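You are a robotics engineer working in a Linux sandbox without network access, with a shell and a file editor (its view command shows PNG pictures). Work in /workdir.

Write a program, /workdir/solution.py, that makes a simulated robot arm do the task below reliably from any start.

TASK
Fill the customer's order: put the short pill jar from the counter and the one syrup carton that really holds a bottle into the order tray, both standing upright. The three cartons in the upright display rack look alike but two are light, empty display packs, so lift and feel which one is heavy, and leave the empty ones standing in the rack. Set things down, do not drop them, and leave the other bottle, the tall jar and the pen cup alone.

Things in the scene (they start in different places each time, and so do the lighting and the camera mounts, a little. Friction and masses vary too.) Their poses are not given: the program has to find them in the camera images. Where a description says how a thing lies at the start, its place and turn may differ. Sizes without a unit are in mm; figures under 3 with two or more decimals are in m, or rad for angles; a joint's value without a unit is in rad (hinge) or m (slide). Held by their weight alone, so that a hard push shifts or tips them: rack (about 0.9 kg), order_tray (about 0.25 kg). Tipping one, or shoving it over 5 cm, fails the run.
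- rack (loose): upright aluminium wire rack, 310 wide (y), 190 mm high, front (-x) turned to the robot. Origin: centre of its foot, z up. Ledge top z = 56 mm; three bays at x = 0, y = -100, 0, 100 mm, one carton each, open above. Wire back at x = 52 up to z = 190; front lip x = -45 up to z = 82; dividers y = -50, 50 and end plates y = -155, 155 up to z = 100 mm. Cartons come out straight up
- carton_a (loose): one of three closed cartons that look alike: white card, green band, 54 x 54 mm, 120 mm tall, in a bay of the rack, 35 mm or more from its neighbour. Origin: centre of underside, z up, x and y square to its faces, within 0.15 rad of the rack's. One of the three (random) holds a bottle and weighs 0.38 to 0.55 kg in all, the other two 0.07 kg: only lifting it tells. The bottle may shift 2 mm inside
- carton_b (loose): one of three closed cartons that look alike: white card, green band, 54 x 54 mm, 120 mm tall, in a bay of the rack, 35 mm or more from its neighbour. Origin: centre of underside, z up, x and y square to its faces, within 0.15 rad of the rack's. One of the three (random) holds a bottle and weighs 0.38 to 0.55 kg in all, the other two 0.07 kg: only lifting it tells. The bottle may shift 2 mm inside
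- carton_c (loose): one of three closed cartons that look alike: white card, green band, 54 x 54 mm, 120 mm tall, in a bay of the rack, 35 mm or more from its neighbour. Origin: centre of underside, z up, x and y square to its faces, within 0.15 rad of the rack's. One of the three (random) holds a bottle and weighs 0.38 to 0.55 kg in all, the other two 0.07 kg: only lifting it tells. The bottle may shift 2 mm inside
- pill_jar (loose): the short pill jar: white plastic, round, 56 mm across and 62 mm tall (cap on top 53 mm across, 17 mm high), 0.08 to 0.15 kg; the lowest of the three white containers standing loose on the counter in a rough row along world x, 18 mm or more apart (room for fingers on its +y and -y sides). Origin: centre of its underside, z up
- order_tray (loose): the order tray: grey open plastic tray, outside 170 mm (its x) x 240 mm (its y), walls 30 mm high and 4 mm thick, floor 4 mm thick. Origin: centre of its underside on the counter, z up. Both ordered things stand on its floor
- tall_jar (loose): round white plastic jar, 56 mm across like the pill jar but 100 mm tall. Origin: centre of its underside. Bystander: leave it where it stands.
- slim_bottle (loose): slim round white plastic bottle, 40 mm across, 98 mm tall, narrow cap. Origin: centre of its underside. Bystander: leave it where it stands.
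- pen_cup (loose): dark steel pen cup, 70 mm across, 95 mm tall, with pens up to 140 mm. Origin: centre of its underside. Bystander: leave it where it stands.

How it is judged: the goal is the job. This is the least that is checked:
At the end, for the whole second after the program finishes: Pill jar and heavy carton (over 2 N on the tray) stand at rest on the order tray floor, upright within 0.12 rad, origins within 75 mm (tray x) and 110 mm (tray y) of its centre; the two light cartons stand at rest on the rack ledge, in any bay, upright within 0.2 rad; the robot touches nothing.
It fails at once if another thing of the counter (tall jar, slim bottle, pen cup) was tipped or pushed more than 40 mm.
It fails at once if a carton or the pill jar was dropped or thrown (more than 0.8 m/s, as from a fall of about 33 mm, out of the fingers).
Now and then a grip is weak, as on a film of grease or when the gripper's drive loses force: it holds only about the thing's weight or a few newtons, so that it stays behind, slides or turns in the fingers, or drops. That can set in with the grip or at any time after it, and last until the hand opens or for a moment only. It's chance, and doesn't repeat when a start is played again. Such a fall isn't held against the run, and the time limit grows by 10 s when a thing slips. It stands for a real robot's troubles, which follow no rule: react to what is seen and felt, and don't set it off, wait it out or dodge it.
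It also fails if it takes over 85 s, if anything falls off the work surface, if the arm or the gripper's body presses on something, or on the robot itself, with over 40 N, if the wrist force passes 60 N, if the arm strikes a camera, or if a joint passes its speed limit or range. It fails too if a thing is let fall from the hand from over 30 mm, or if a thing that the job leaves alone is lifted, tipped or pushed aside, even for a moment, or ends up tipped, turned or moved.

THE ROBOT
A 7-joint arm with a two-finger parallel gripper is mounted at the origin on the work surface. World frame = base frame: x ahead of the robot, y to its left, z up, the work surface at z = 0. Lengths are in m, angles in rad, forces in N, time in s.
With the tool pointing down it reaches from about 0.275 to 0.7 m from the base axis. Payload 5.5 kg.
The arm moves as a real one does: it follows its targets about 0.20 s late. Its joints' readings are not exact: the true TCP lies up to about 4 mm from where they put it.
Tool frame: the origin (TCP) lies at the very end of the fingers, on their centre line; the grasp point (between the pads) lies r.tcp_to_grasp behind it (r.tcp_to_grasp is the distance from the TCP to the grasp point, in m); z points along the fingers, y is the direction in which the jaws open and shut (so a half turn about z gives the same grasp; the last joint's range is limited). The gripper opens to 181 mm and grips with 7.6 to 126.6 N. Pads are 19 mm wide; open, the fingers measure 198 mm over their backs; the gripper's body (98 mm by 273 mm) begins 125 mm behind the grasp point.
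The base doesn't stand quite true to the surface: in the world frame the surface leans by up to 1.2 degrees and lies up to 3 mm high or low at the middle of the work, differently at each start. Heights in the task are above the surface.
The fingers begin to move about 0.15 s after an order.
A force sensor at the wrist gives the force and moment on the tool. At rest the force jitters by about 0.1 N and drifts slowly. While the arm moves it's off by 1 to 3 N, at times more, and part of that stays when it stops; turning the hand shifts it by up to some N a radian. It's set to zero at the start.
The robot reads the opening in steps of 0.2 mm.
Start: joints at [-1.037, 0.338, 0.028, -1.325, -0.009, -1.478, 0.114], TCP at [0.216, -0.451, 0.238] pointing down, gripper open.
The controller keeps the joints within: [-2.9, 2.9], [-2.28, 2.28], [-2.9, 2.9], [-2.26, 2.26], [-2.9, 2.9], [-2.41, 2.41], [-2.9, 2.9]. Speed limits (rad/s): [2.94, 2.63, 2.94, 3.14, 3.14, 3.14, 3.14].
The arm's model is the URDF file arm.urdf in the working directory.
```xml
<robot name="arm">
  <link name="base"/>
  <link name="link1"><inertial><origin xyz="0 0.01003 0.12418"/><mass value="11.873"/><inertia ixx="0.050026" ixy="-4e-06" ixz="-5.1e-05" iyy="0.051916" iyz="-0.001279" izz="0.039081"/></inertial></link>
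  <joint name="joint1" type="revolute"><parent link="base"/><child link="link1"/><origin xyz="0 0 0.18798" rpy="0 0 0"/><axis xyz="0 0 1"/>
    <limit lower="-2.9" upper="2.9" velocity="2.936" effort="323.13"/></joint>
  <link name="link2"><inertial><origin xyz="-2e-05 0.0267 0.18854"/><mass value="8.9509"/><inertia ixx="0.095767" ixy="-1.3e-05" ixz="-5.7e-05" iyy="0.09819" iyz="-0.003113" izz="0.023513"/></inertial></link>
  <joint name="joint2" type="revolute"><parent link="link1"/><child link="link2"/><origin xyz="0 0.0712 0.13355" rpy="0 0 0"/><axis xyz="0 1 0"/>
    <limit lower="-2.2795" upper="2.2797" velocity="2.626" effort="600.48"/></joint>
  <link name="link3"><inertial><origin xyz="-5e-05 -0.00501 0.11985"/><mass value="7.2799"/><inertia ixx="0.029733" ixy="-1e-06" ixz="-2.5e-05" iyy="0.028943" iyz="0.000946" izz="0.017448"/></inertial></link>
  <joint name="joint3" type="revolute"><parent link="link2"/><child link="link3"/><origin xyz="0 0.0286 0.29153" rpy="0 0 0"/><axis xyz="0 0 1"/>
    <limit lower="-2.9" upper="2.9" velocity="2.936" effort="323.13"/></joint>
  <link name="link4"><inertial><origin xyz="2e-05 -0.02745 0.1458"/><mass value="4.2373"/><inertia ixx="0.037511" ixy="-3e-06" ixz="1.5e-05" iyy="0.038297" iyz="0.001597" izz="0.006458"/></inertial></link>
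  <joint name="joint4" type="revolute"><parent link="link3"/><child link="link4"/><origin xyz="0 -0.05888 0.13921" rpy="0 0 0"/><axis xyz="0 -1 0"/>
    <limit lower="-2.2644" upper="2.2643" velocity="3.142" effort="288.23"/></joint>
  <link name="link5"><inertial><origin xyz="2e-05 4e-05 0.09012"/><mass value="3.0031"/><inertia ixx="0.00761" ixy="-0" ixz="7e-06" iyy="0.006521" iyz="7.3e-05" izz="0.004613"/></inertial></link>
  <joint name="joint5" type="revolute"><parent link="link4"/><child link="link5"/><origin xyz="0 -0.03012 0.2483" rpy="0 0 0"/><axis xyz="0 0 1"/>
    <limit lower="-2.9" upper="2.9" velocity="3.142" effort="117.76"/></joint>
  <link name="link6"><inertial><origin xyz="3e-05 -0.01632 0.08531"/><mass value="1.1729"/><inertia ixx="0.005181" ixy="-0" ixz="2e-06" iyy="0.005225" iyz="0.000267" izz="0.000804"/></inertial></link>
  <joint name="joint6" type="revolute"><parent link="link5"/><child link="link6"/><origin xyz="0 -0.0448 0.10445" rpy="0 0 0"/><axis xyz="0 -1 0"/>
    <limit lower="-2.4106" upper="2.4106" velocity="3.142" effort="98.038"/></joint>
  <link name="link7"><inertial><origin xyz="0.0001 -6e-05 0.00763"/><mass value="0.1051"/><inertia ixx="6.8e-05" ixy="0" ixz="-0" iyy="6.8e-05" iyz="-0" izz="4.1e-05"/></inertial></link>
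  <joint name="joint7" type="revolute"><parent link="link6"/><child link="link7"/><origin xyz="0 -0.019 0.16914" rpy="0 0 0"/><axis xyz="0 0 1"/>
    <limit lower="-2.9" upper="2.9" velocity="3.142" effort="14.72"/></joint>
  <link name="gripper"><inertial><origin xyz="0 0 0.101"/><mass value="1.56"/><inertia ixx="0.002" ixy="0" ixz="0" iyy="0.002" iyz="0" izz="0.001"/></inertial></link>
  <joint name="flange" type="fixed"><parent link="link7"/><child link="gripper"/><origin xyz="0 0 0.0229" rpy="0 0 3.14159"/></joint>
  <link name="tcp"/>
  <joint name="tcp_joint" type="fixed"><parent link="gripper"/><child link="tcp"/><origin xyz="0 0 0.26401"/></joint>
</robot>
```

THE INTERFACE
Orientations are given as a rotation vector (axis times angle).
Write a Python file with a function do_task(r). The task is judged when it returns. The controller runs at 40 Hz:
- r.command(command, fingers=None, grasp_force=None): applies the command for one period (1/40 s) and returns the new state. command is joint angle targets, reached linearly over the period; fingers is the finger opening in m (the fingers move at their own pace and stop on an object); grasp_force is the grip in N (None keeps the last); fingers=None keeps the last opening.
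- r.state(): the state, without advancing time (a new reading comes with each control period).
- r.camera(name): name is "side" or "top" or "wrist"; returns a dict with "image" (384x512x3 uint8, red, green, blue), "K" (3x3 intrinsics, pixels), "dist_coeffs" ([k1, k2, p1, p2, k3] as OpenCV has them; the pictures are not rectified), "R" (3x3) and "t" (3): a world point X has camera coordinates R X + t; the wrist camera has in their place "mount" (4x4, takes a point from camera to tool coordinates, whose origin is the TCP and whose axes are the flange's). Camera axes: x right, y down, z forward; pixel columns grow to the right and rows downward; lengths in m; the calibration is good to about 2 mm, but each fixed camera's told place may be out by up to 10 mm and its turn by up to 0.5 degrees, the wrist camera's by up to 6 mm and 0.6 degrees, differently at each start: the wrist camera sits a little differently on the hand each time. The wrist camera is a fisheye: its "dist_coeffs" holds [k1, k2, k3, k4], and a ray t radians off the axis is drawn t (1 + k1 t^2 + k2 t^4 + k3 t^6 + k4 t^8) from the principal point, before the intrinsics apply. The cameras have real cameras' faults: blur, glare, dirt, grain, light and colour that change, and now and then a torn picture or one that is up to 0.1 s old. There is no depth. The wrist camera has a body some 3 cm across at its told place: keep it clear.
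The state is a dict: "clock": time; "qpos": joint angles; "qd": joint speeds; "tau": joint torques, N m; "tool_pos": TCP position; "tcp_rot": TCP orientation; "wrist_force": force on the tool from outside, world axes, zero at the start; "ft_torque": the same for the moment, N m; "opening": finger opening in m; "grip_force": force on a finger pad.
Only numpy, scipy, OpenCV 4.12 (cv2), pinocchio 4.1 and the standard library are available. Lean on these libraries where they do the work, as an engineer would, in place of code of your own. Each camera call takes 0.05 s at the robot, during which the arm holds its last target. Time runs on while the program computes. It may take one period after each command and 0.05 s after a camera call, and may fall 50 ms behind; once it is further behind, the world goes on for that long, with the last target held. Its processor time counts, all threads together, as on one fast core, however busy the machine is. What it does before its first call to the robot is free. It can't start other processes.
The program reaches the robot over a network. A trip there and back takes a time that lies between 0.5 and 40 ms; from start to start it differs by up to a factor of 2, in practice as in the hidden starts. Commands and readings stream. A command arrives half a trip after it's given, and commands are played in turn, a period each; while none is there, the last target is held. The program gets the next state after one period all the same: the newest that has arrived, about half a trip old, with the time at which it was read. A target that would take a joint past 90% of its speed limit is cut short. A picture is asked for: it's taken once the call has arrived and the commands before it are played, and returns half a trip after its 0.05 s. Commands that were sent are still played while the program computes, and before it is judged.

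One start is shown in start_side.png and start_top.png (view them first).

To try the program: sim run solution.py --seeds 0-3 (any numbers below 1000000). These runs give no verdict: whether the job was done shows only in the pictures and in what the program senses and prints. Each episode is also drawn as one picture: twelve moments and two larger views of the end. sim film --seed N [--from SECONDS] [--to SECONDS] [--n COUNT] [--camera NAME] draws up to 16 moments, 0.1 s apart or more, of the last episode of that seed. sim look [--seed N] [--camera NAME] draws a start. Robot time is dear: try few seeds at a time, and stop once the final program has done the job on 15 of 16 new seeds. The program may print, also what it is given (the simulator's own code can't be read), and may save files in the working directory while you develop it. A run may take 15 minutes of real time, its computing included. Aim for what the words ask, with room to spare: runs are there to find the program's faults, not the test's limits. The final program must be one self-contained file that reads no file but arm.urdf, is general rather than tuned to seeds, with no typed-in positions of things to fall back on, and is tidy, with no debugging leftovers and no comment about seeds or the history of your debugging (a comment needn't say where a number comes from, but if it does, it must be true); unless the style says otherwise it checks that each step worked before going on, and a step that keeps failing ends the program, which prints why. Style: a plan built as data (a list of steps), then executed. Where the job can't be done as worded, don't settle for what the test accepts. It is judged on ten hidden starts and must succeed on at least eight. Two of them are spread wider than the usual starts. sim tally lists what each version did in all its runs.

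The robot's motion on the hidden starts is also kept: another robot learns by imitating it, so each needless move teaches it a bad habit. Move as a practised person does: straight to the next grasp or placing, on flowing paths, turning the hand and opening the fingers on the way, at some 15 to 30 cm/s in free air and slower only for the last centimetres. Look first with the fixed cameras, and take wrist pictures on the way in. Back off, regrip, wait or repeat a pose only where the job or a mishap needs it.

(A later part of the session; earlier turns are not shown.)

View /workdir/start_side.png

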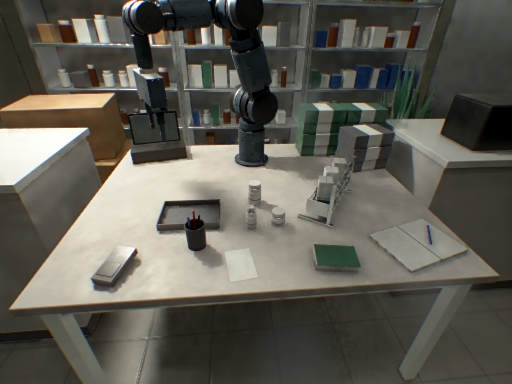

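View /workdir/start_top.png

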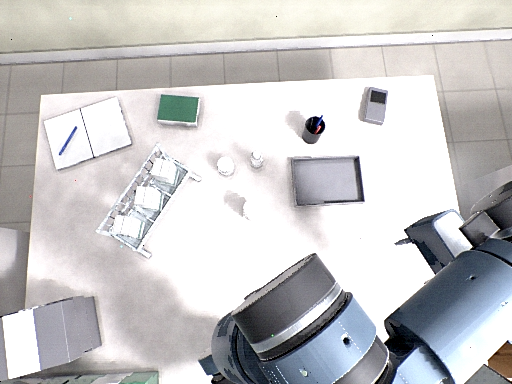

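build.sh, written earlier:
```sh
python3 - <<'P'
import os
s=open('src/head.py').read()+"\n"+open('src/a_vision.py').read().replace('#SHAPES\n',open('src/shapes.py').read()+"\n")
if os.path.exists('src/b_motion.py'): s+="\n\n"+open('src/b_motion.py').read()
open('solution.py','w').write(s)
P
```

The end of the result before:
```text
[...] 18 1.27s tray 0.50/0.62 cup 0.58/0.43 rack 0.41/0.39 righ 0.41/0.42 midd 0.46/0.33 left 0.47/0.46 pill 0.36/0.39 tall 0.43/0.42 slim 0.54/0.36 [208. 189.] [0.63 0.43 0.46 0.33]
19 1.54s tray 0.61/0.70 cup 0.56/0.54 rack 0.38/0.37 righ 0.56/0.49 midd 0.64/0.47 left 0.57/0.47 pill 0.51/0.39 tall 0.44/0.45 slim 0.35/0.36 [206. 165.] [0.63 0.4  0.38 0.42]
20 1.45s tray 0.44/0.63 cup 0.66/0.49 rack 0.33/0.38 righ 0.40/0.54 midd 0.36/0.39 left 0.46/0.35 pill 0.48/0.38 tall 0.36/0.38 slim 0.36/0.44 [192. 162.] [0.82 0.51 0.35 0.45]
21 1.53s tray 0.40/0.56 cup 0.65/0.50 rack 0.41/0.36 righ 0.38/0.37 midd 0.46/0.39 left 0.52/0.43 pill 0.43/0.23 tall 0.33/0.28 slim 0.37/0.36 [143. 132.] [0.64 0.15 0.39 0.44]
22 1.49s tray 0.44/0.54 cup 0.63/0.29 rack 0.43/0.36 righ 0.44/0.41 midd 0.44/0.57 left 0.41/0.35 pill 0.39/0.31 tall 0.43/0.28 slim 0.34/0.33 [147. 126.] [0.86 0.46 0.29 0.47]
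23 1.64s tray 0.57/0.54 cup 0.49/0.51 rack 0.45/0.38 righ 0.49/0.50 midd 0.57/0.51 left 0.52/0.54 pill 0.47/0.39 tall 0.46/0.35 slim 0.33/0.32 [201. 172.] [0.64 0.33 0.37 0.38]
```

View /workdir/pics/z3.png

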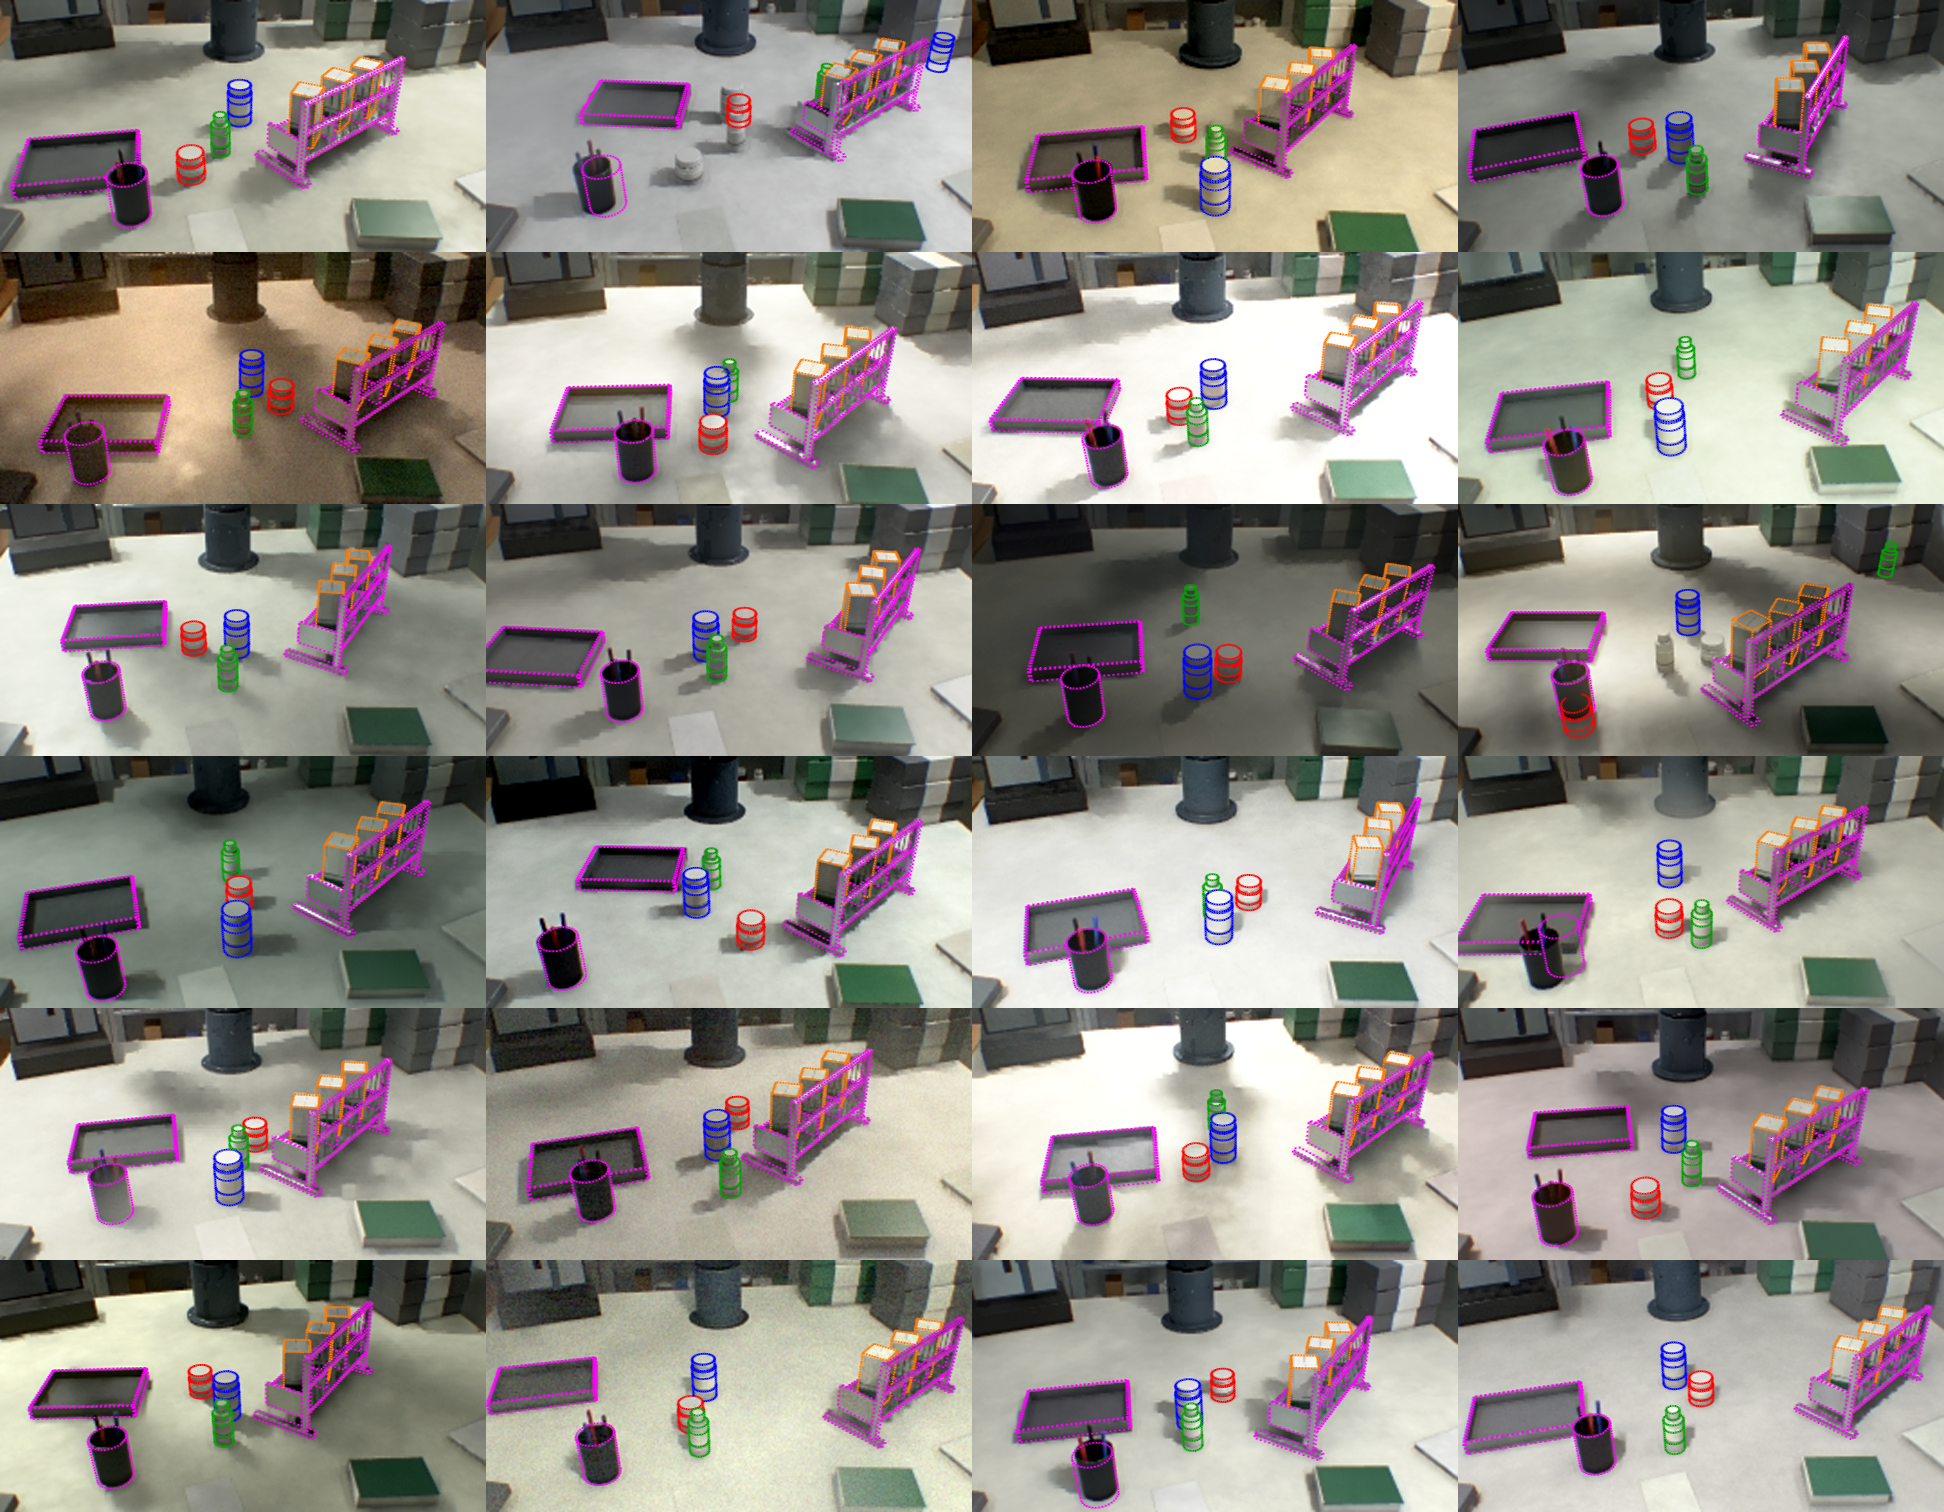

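```bash
cd /workdir; cat > v4.py <<'E'
from tv import *
SC=pickle.load(open('sc.pkl','rb')); F=sorted(glob.glob('data/p_*')); I=[]
for i in map(int,sys.argv[1:]):
    sc=SC[i]; d=pickle.load(open(F[i],'rb'))
    I+=[overlay(sc,sc.views[0],d['top'][0]['image'],(90,410,100,280),3),overlay(sc,sc.views[1],d['side'][0]['image'],(130,370,135,270),4)]
cv2.imwrite('pics/z.png',tile(I,2))
for i,(sc,f) in enumerate(zip(SC,F)):
    d=pickle.load(open(f,'rb')); o=[]
    for n in('top','side'):
        T=np.eye(4);T[:3,:3]=d[n][0]['R'];T[:3,3]=d[n][0]['t'];E=T@sc.where(n);o+=[*E[:3,3]*1e3,*S.pin.log3(E[:3,:3])*1e3]
    print(i,np.round(o).astype(int),(sc.local['plane'][2]*1e3).round(0)[[0,1,3]])
E
python3 v4.py 1 13 22
```

View /workdir/pics/z.png

```text
0 [ 1  2 -1 -2 -1 -4  1  2 -1 -4  2  5] [-5.  9.  0.]
1 [-4  3  5 -1 -8 -5 -3 -3 -8  6 -3  8] [ 0. 12. -0.]
2 [-4  0  1 -3 -2 -2 -4 -3 -1  4 -2 -1] [10.  0. -0.]
3 [ 3 -2 -7  3  7  1  1 -2  1  0  1 -4] [-13.   1.  -1.]
4 [ 0  0 -1 -1 -1 -1  1 -1  2 -1  3 -1] [-6. -4. -0.]
5 [-2  2 -1  1 -2  2 -2 -1 -3  1 -5  0] [-9. -1. -1.]
6 [ 2 -2 -4  2 -1 -5  1  0 -1  0  2  8] [ 0. 12. -1.]
7 [ 1  1  2 -2 -2 -3  0  0  4  1  1  5] [11.  6.  1.]
8 [ 1  1  2 -1 -1 -3  0  0 -1 -2  2  1] [-6. -8.  0.]
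9 [-1  2 -1 -2  0 -3  1 -2 -7 -2  4  0] [-11.   4.  -1.]
10 [-2  0 -1  3 -1 -3 -3  2  1 -5 -1  4] [-14.  10.   0.]
11 [ 1 -3 -6  2  2  1  1 -2  2  1  0 -3] [-1. -1. -1.]
12 [ 2  1  0 -3  0 -3  2  1  3  1  5  0] [ 9. -6.  0.]
13 [ 1  5  3 -3 -1  5  5  3 -8 -6  0  2] [-12.   6.   0.]
14 [ 5 -2  4 -2  1  1  5 -5  2  3  5  1] [  7. -10.   0.]
15 [-1  0 -2  0 -2  0  1 -1  1  1  0  2] [ 0.  9. -0.]
16 [ 2 -1  3  0 -1 -2  0 -3  1  3  2  1] [-1. -9.  0.]
17 [ 2 -2 -4  1  5 -2  1  0  1  0  2  1] [ 2. 12. -1.]
18 [-1  3 -7 -3  0  0 -1  3 -5  0 -2  0] [ 8.  3. -1.]
19 [ 4 -1  0 -1  2  1  5 -2  1  3  3  2] [ 9.  3. -0.]
20 [ 0  0 -2 -1 -2  1  1 -3 -6  4  0 -1] [  4. -11.  -1.]
21 [ 2  5  4 -4  3  1  0 -1 -7 -1  3 -2] [-13.  -6.   0.]
22 [-1 -2 -1  3 -1 -6 -2  2  3 -2  3  4] [-2.  5.  0.]
23 [ 3  1  2 -2 -2 -5  0  1  2 -3  4  5] [  2. -10.   1.]
```

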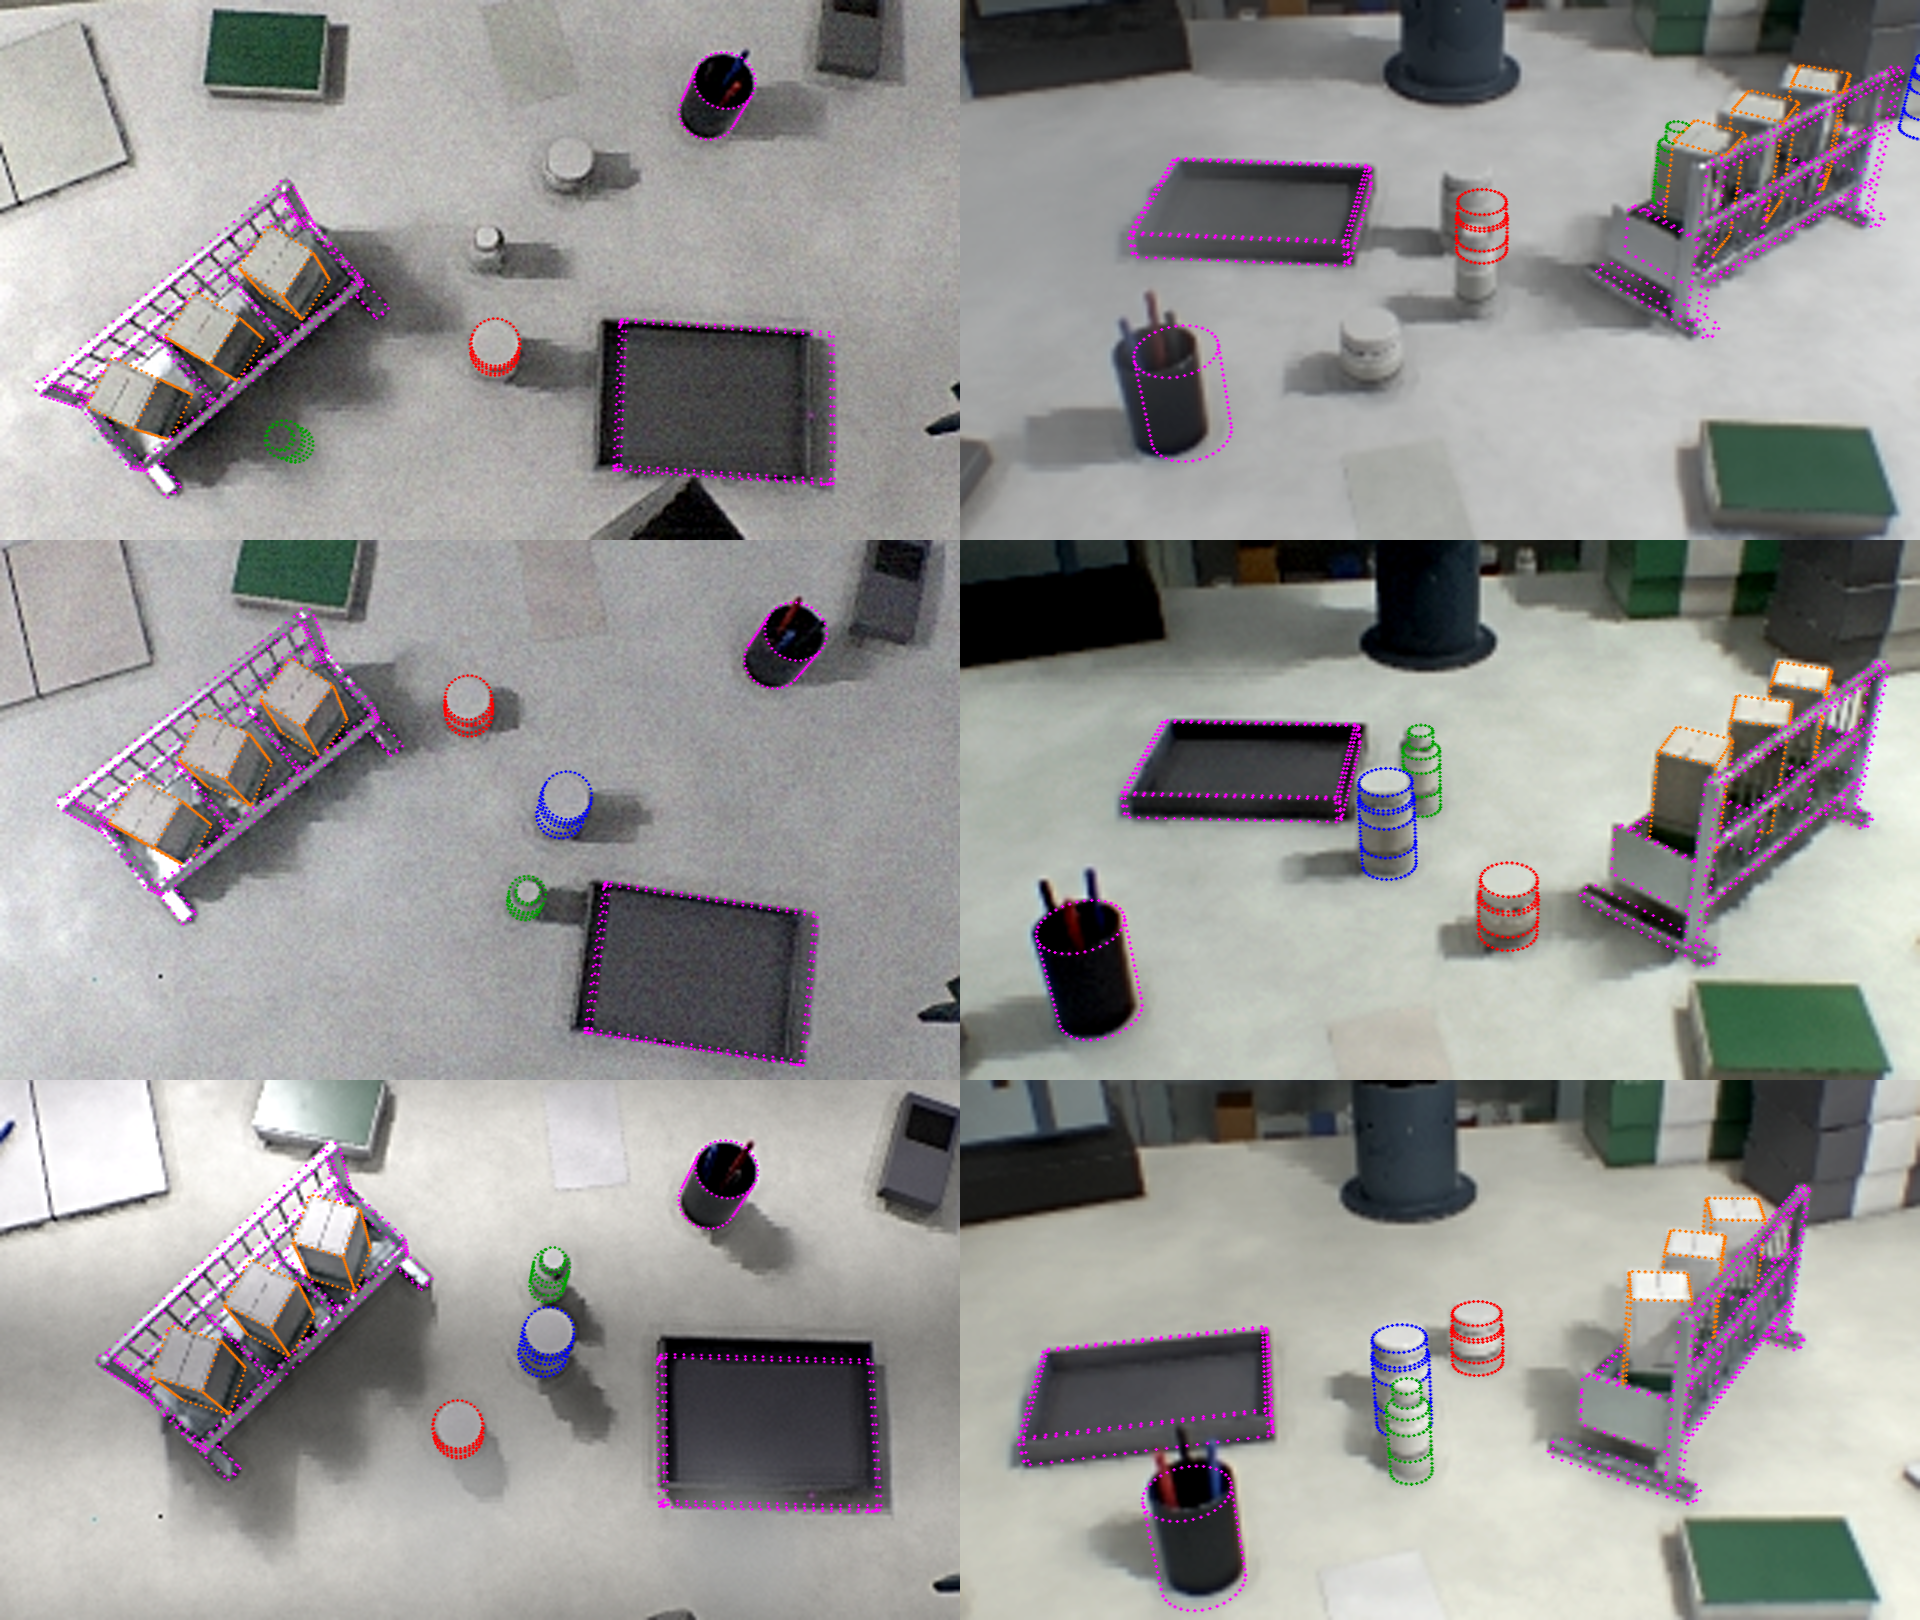

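```bash
cd /workdir; cat > ed.py <<'E'
class Ed:
    def __init__(s,f): s.f=f; s.s=open(f).read()
    def rep(s,a,b):
        assert s.s.count(a)==1,(s.s.count(a),a); s.s=s.s.replace(a,b)
    def between(s,a,b,new):
        i=s.s.index(a); j=s.s.index(b,i) if b else len(s.s); s.s=s.s[:i]+new+s.s[j:]
    def __enter__(s): return s
    def __exit__(s,t,*a):
        if t is None: open(s.f,'w').write(s.s)
E
python3 - <<'E'
from ed import Ed
with Ed('src/a_vision.py') as e:
    e.rep('''`hidden` boxes block the view and the hand, but their edges are not looked for; `rings` (radius, z)
    are label borders.''','''`drawn` are the boxes whose edges are looked for, where those differ from the solid's; `rings` (radius, z)
    are label borders.''')
    e.rep('hidden=(), rings','drawn=None, rings')
    e.rep('(*boxes, *cylinders, *hidden)','(*boxes, *cylinders)')
    e.rep('np.array([*boxes, *hidden], float)','np.array(boxes, float)')
    e.rep('for box in self.boxes[:len(boxes)]:','for box in self.boxes if drawn is None else np.reshape(drawn, (-1, 3, 2)) / 1000:')
    e.between('        self.adopt("tray", "counter"','        self.shape["rack"] = RACK','''        place = self.find(self.views, FULL_RACK, 0.012, np.arange(-9, 10) * 0.09, share=0.15, keep=4)[0]
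        self.adopt("rack", "counter", FULL_RACK, place, 0.012, 0.03)
        self.fit("rack")
''')
    e.between('        options = [self.find(shape','    def find_carton','''        self.adopt("cup", "counter", CUP, self.find(self.views, CUP, 0.014, share=0.6, keep=2)[0], 0.008)
        self.fit("cup")
        place = self.find(self.views, TRAY, 0.022, np.arange(16) * np.pi / 16, share=1, keep=3)[0]
        self.adopt("tray", "counter", TRAY, place, 0.004, 0.02)
        self.fit("tray")
        self.find_jars(self.views)
        return self.quality

    def find_jars(self, views):
        """Tell the three white containers apart and place them."""
        for name in JARS:
            self.shape.pop(name, None)
        rest = [view.without([view.project(self.visible_edges(view, name)[0]) for name in ("rack", "cup")]) for view in views]
        options = [self.find(rest, shape, 0.008, keep=7) for shape in JARS.values()]
        for (name, shape), place in zip(JARS.items(), self.best_row(views, options)):
            self.adopt(name, "counter", shape, place, 0.004)
        for name in JARS:
            self.quality[name] = [self.fuse(view, name) for view in views]

''')
    e.rep('def find(self, shape','def find(self, views, shape')
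    e.rep('''        busy = 0.0
        for view in self.views:''','''        busy = 0.0
        for view in views:''')
    e.rep('return self.search(self.views, "counter"','return self.search(views, "counter"')
    e.rep('def best_row(self, options)','def best_row(self, views, options)')
    e.rep('''{}, {}
        for view in self.views:''','''{}, {}
        for view in views:''')
    e.rep('for v in self.views)','for v in views)')
    e.rep('if gap < 0.005:','if not 0.005 < gap < 0.4 or abs(options[k][i][1] - options[m][j][1]) > 0.25:')
    e.rep('    def field(self, blur):','''    def without(self, outlines):
        """A copy of the view, blank inside the convex hull of each set of pixels."""
        keep = np.ones_like(self.busy)
        for pixels in outlines:
            if len(pixels):
                cv2.fillConvexPoly(keep, cv2.convexHull(np.c_[pixels.real, pixels.imag].round().astype(np.int32)), 0)
        keep = cv2.erode(keep, np.ones((3, 3)))
        rest = copy.copy(self)
        rest.fields, rest.busy = {0: self.fields[0] * keep[..., None]}, self.busy * keep
        return rest

    def field(self, blur):''')
with Ed('src/shapes.py') as e:
    e.rep('Shape(RACK_BOXES, hidden=[(-30, 30, y - 30, y + 30, 56, 176) for y in (-100, 0, 100)], step=10)','Shape(RACK_BOXES + [(-30, 30, y - 30, y + 30, 56, 176) for y in (-100, 0, 100)], drawn=RACK_BOXES, step=10)')
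    e.between('TRAY =','CUP','''TRAY = Shape(mirrored((-85, 85, 116, 120, 0, 30))
             + [(-85, -81, -120, 120, 0, 30), (81, 85, -120, 120, 0, 30), (-85, 85, -120, 120, 0, 4)],
             drawn=[(-85, 85, -120, 120, 0, 30)], step=8, tone=-1)
''')
with Ed('src/head.py') as e: e.rep('import functools','import copy\nimport functools')
E
sh build.sh; python3 tv.py | cut -c1-200
cat > v5.py <<'E'
from tv import *
log,pics=pickle.load(open(sorted(glob.glob('w_*'))[0],'rb'))
d=pickle.load(open(sorted(glob.glob('data/p_*'))[0],'rb'))
I=[(cv2.resize(x[195:255,135:375],None,fx=8,fy=8,interpolation=cv2.INTER_CUBIC)/255.)**.6*255 for x in (d['wrist'][0]['image'],pics[0][1]['image'],pics[3][1]['image'],pics[4][1]['image'])]
cv2.imwrite('pics/z.png',np.vstack(I)[...,::-1])
E
python3 v5.py
```

View /workdir/pics/z.png

View /workdir/pics/z3.png

```text
0 1.26s rack 0.45/0.40 righ 0.45/0.52 midd 0.48/0.41 left 0.51/0.48 cup 0.62/0.48 tray 0.60/0.73 pill 0.49/0.43 tall 0.48/0.43 slim 0.42/0.33 [230. 187.] [0.6  0.46 0.26 0.32]
1 1.39s rack 0.43/0.36 righ 0.50/0.47 midd 0.45/0.56 left 0.46/0.53 cup 0.60/0.50 tray 0.61/0.72 pill 0.33/0.32 tall 0.42/0.26 slim 0.29/0.35 [132. 115.] [0.64 0.25 0.32 0.42]
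2 1.41s rack 0.37/0.39 righ 0.55/0.50 midd 0.47/0.54 left 0.45/0.47 cup 0.62/0.49 tray 0.57/0.66 pill 0.55/0.38 tall 0.38/0.38 slim 0.34/0.41 [189. 152.] [0.84 0.32 0.41 0.5 ]
3 1.47s rack 0.41/0.48 righ 0.50/0.42 midd 0.45/0.49 left 0.54/0.49 cup 0.67/0.56 tray 0.66/0.68 pill 0.42/0.38 tall 0.43/0.42 slim 0.36/0.43 [200. 159.] [0.98 0.39 0.43 0.42]
4 1.56s rack 0.43/0.35 righ 0.51/0.38 midd 0.48/0.28 left 0.58/0.42 cup 0.56/0.37 tray 0.59/0.74 pill 0.42/0.32 tall 0.37/0.40 slim 0.31/0.44 [174. 141.] [0.63 0.33 0.39 0.37]
5 1.53s rack 0.35/0.42 righ 0.56/0.36 midd 0.50/0.30 left 0.55/0.41 cup 0.66/0.48 tray 0.63/0.83 pill 0.28/0.51 tall 0.36/0.29 slim 0.38/0.36 [157. 129.] [0.76 0.35 0.5  0.48]
6 1.19s rack 0.46/0.42 righ 0.51/0.49 midd 0.55/0.60 left 0.55/0.46 cup 0.61/0.47 tray 0.66/0.75 pill 0.47/0.33 tall 0.39/0.36 slim 0.35/0.29 [186. 163.] [0.71 0.31 0.28 0.48]
7 1.28s rack 0.43/0.40 righ 0.45/0.50 midd 0.37/0.47 left 0.49/0.48 cup 0.26/0.21 tray 0.63/0.63 pill 0.45/0.39 tall 0.24/0.22 slim 0.38/0.29 [130. 110.] [0.7  0.45 0.35 0.39]
8 1.33s rack 0.33/0.34 righ 0.29/0.34 midd 0.39/0.41 left 0.45/0.38 cup 0.64/0.50 tray 0.63/0.79 pill 0.40/0.44 tall 0.41/0.41 slim 0.35/0.46 [193. 163.] [0.91 0.4  0.3  0.41]
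9 1.46s rack 0.33/0.43 righ 0.38/0.58 midd 0.42/0.54 left 0.38/0.52 cup 0.62/0.40 tray 0.58/0.80 pill 0.18/0.38 tall 0.17/0.40 slim 0.21/0.40 [101.  82.] [0.92 0.5  0.32 0.48]
10 1.39s rack 0.41/0.46 righ 0.58/0.49 midd 0.60/0.40 left 0.52/0.48 cup 0.65/0.60 tray 0.61/0.75 pill 0.49/0.37 tall 0.45/0.41 slim 0.40/0.44 [220. 176.] [0.66 0.51 0.35 0.48]
11 1.46s rack 0.27/0.36 righ 0.11/0.30 midd 0.23/0.26 left 0.37/0.32 cup 0.61/0.51 tray 0.34/0.72 pill 0.01/0.40 tall 0.00/0.42 slim 0.00/0.29 [61. 57.] [ 0.62 -0.    0.41  0.46]
12 1.38s rack 0.40/0.37 righ 0.54/0.43 midd 0.43/0.47 left 0.51/0.45 cup 0.46/0.50 tray 0.72/0.63 pill 0.54/0.34 tall 0.42/0.37 slim 0.35/0.30 [173. 129.] [0.68 0.31 0.38 0.38]
13 1.34s rack 0.40/0.38 righ 0.53/0.50 midd 0.42/0.38 left 0.52/0.51 cup 0.62/0.43 tray 0.75/0.75 pill 0.46/0.33 tall 0.33/0.39 slim 0.37/0.19 [156. 118.] [0.7  0.28 0.46 0.39]
14 1.39s rack 0.40/0.39 righ 0.46/0.37 midd 0.46/0.48 left 0.54/0.63 cup 0.55/0.50 tray 0.53/0.73 pill 0.40/0.32 tall 0.35/0.30 slim 0.39/0.23 [151. 136.] [0.95 0.41 0.29 0.39]
15 1.39s rack 0.36/0.38 righ 0.55/0.45 midd 0.58/0.51 left 0.61/0.42 cup 0.30/0.19 tray 0.59/0.64 pill 0.42/0.31 tall 0.40/0.35 slim 0.37/0.34 [174. 148.] [0.62 0.34 0.49 0.48]
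16 1.37s rack 0.33/0.35 righ 0.52/0.63 midd 0.56/0.50 left 0.60/0.55 cup 0.61/0.53 tray 0.75/0.69 pill 0.46/0.43 tall 0.37/0.36 slim 0.34/0.26 [165. 125.] [0.75 0.5  0.44 0.51]
17 1.39s rack 0.43/0.39 righ 0.51/0.54 midd 0.49/0.34 left 0.60/0.39 cup 0.64/0.48 tray 0.73/0.78 pill 0.46/0.33 tall 0.40/0.37 slim 0.36/0.36 [179. 154.] [0.74 0.45 0.44 0.33]
18 1.34s rack 0.38/0.40 righ 0.40/0.42 midd 0.44/0.41 left 0.48/0.48 cup 0.58/0.51 tray 0.56/0.74 pill 0.38/0.43 tall 0.44/0.46 slim 0.55/0.34 [218. 177.] [0.63 0.39 0.46 0.33]
19 1.37s rack 0.37/0.35 righ 0.56/0.55 midd 0.62/0.50 left 0.56/0.49 cup 0.56/0.52 tray 0.76/0.77 pill 0.52/0.37 tall 0.44/0.46 slim 0.35/0.36 [206. 159.] [0.63 0.39 0.37 0.42]
20 1.40s rack 0.33/0.37 righ 0.38/0.55 midd 0.36/0.39 left 0.45/0.33 cup 0.66/0.46 tray 0.56/0.68 pill 0.47/0.38 tall 0.36/0.38 slim 0.36/0.44 [190. 163.] [0.82 0.54 0.33 0.47]
21 1.39s rack 0.42/0.33 righ 0.37/0.36 midd 0.46/0.38 left 0.52/0.42 cup 0.63/0.50 tray 0.56/0.71 pill 0.44/0.23 tall 0.33/0.28 slim 0.37/0.36 [143. 106.] [0.64 0.17 0.4  0.44]
22 1.37s rack 0.44/0.39 righ 0.45/0.41 midd 0.44/0.53 left 0.42/0.38 cup 0.61/0.54 tray 0.52/0.64 pill 0.39/0.33 tall 0.42/0.31 slim 0.35/0.35 [157. 126.] [0.86 0.48 0.27 0.47]
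23 1.37s rack 0.42/0.37 righ 0.49/0.51 midd 0.56/0.50 left 0.54/0.54 cup 0.51/0.54 tray 0.65/0.70 pill 0.48/0.39 tall 0.47/0.34 slim 0.34/0.32 [200. 171.] [0.65 0.32 0.36 0.37]
[ WARN:0@0.837] global loadsave.cpp:1063 imwrite_ Unsupported depth image for selected encoder is fallbacked to CV_8U.
```

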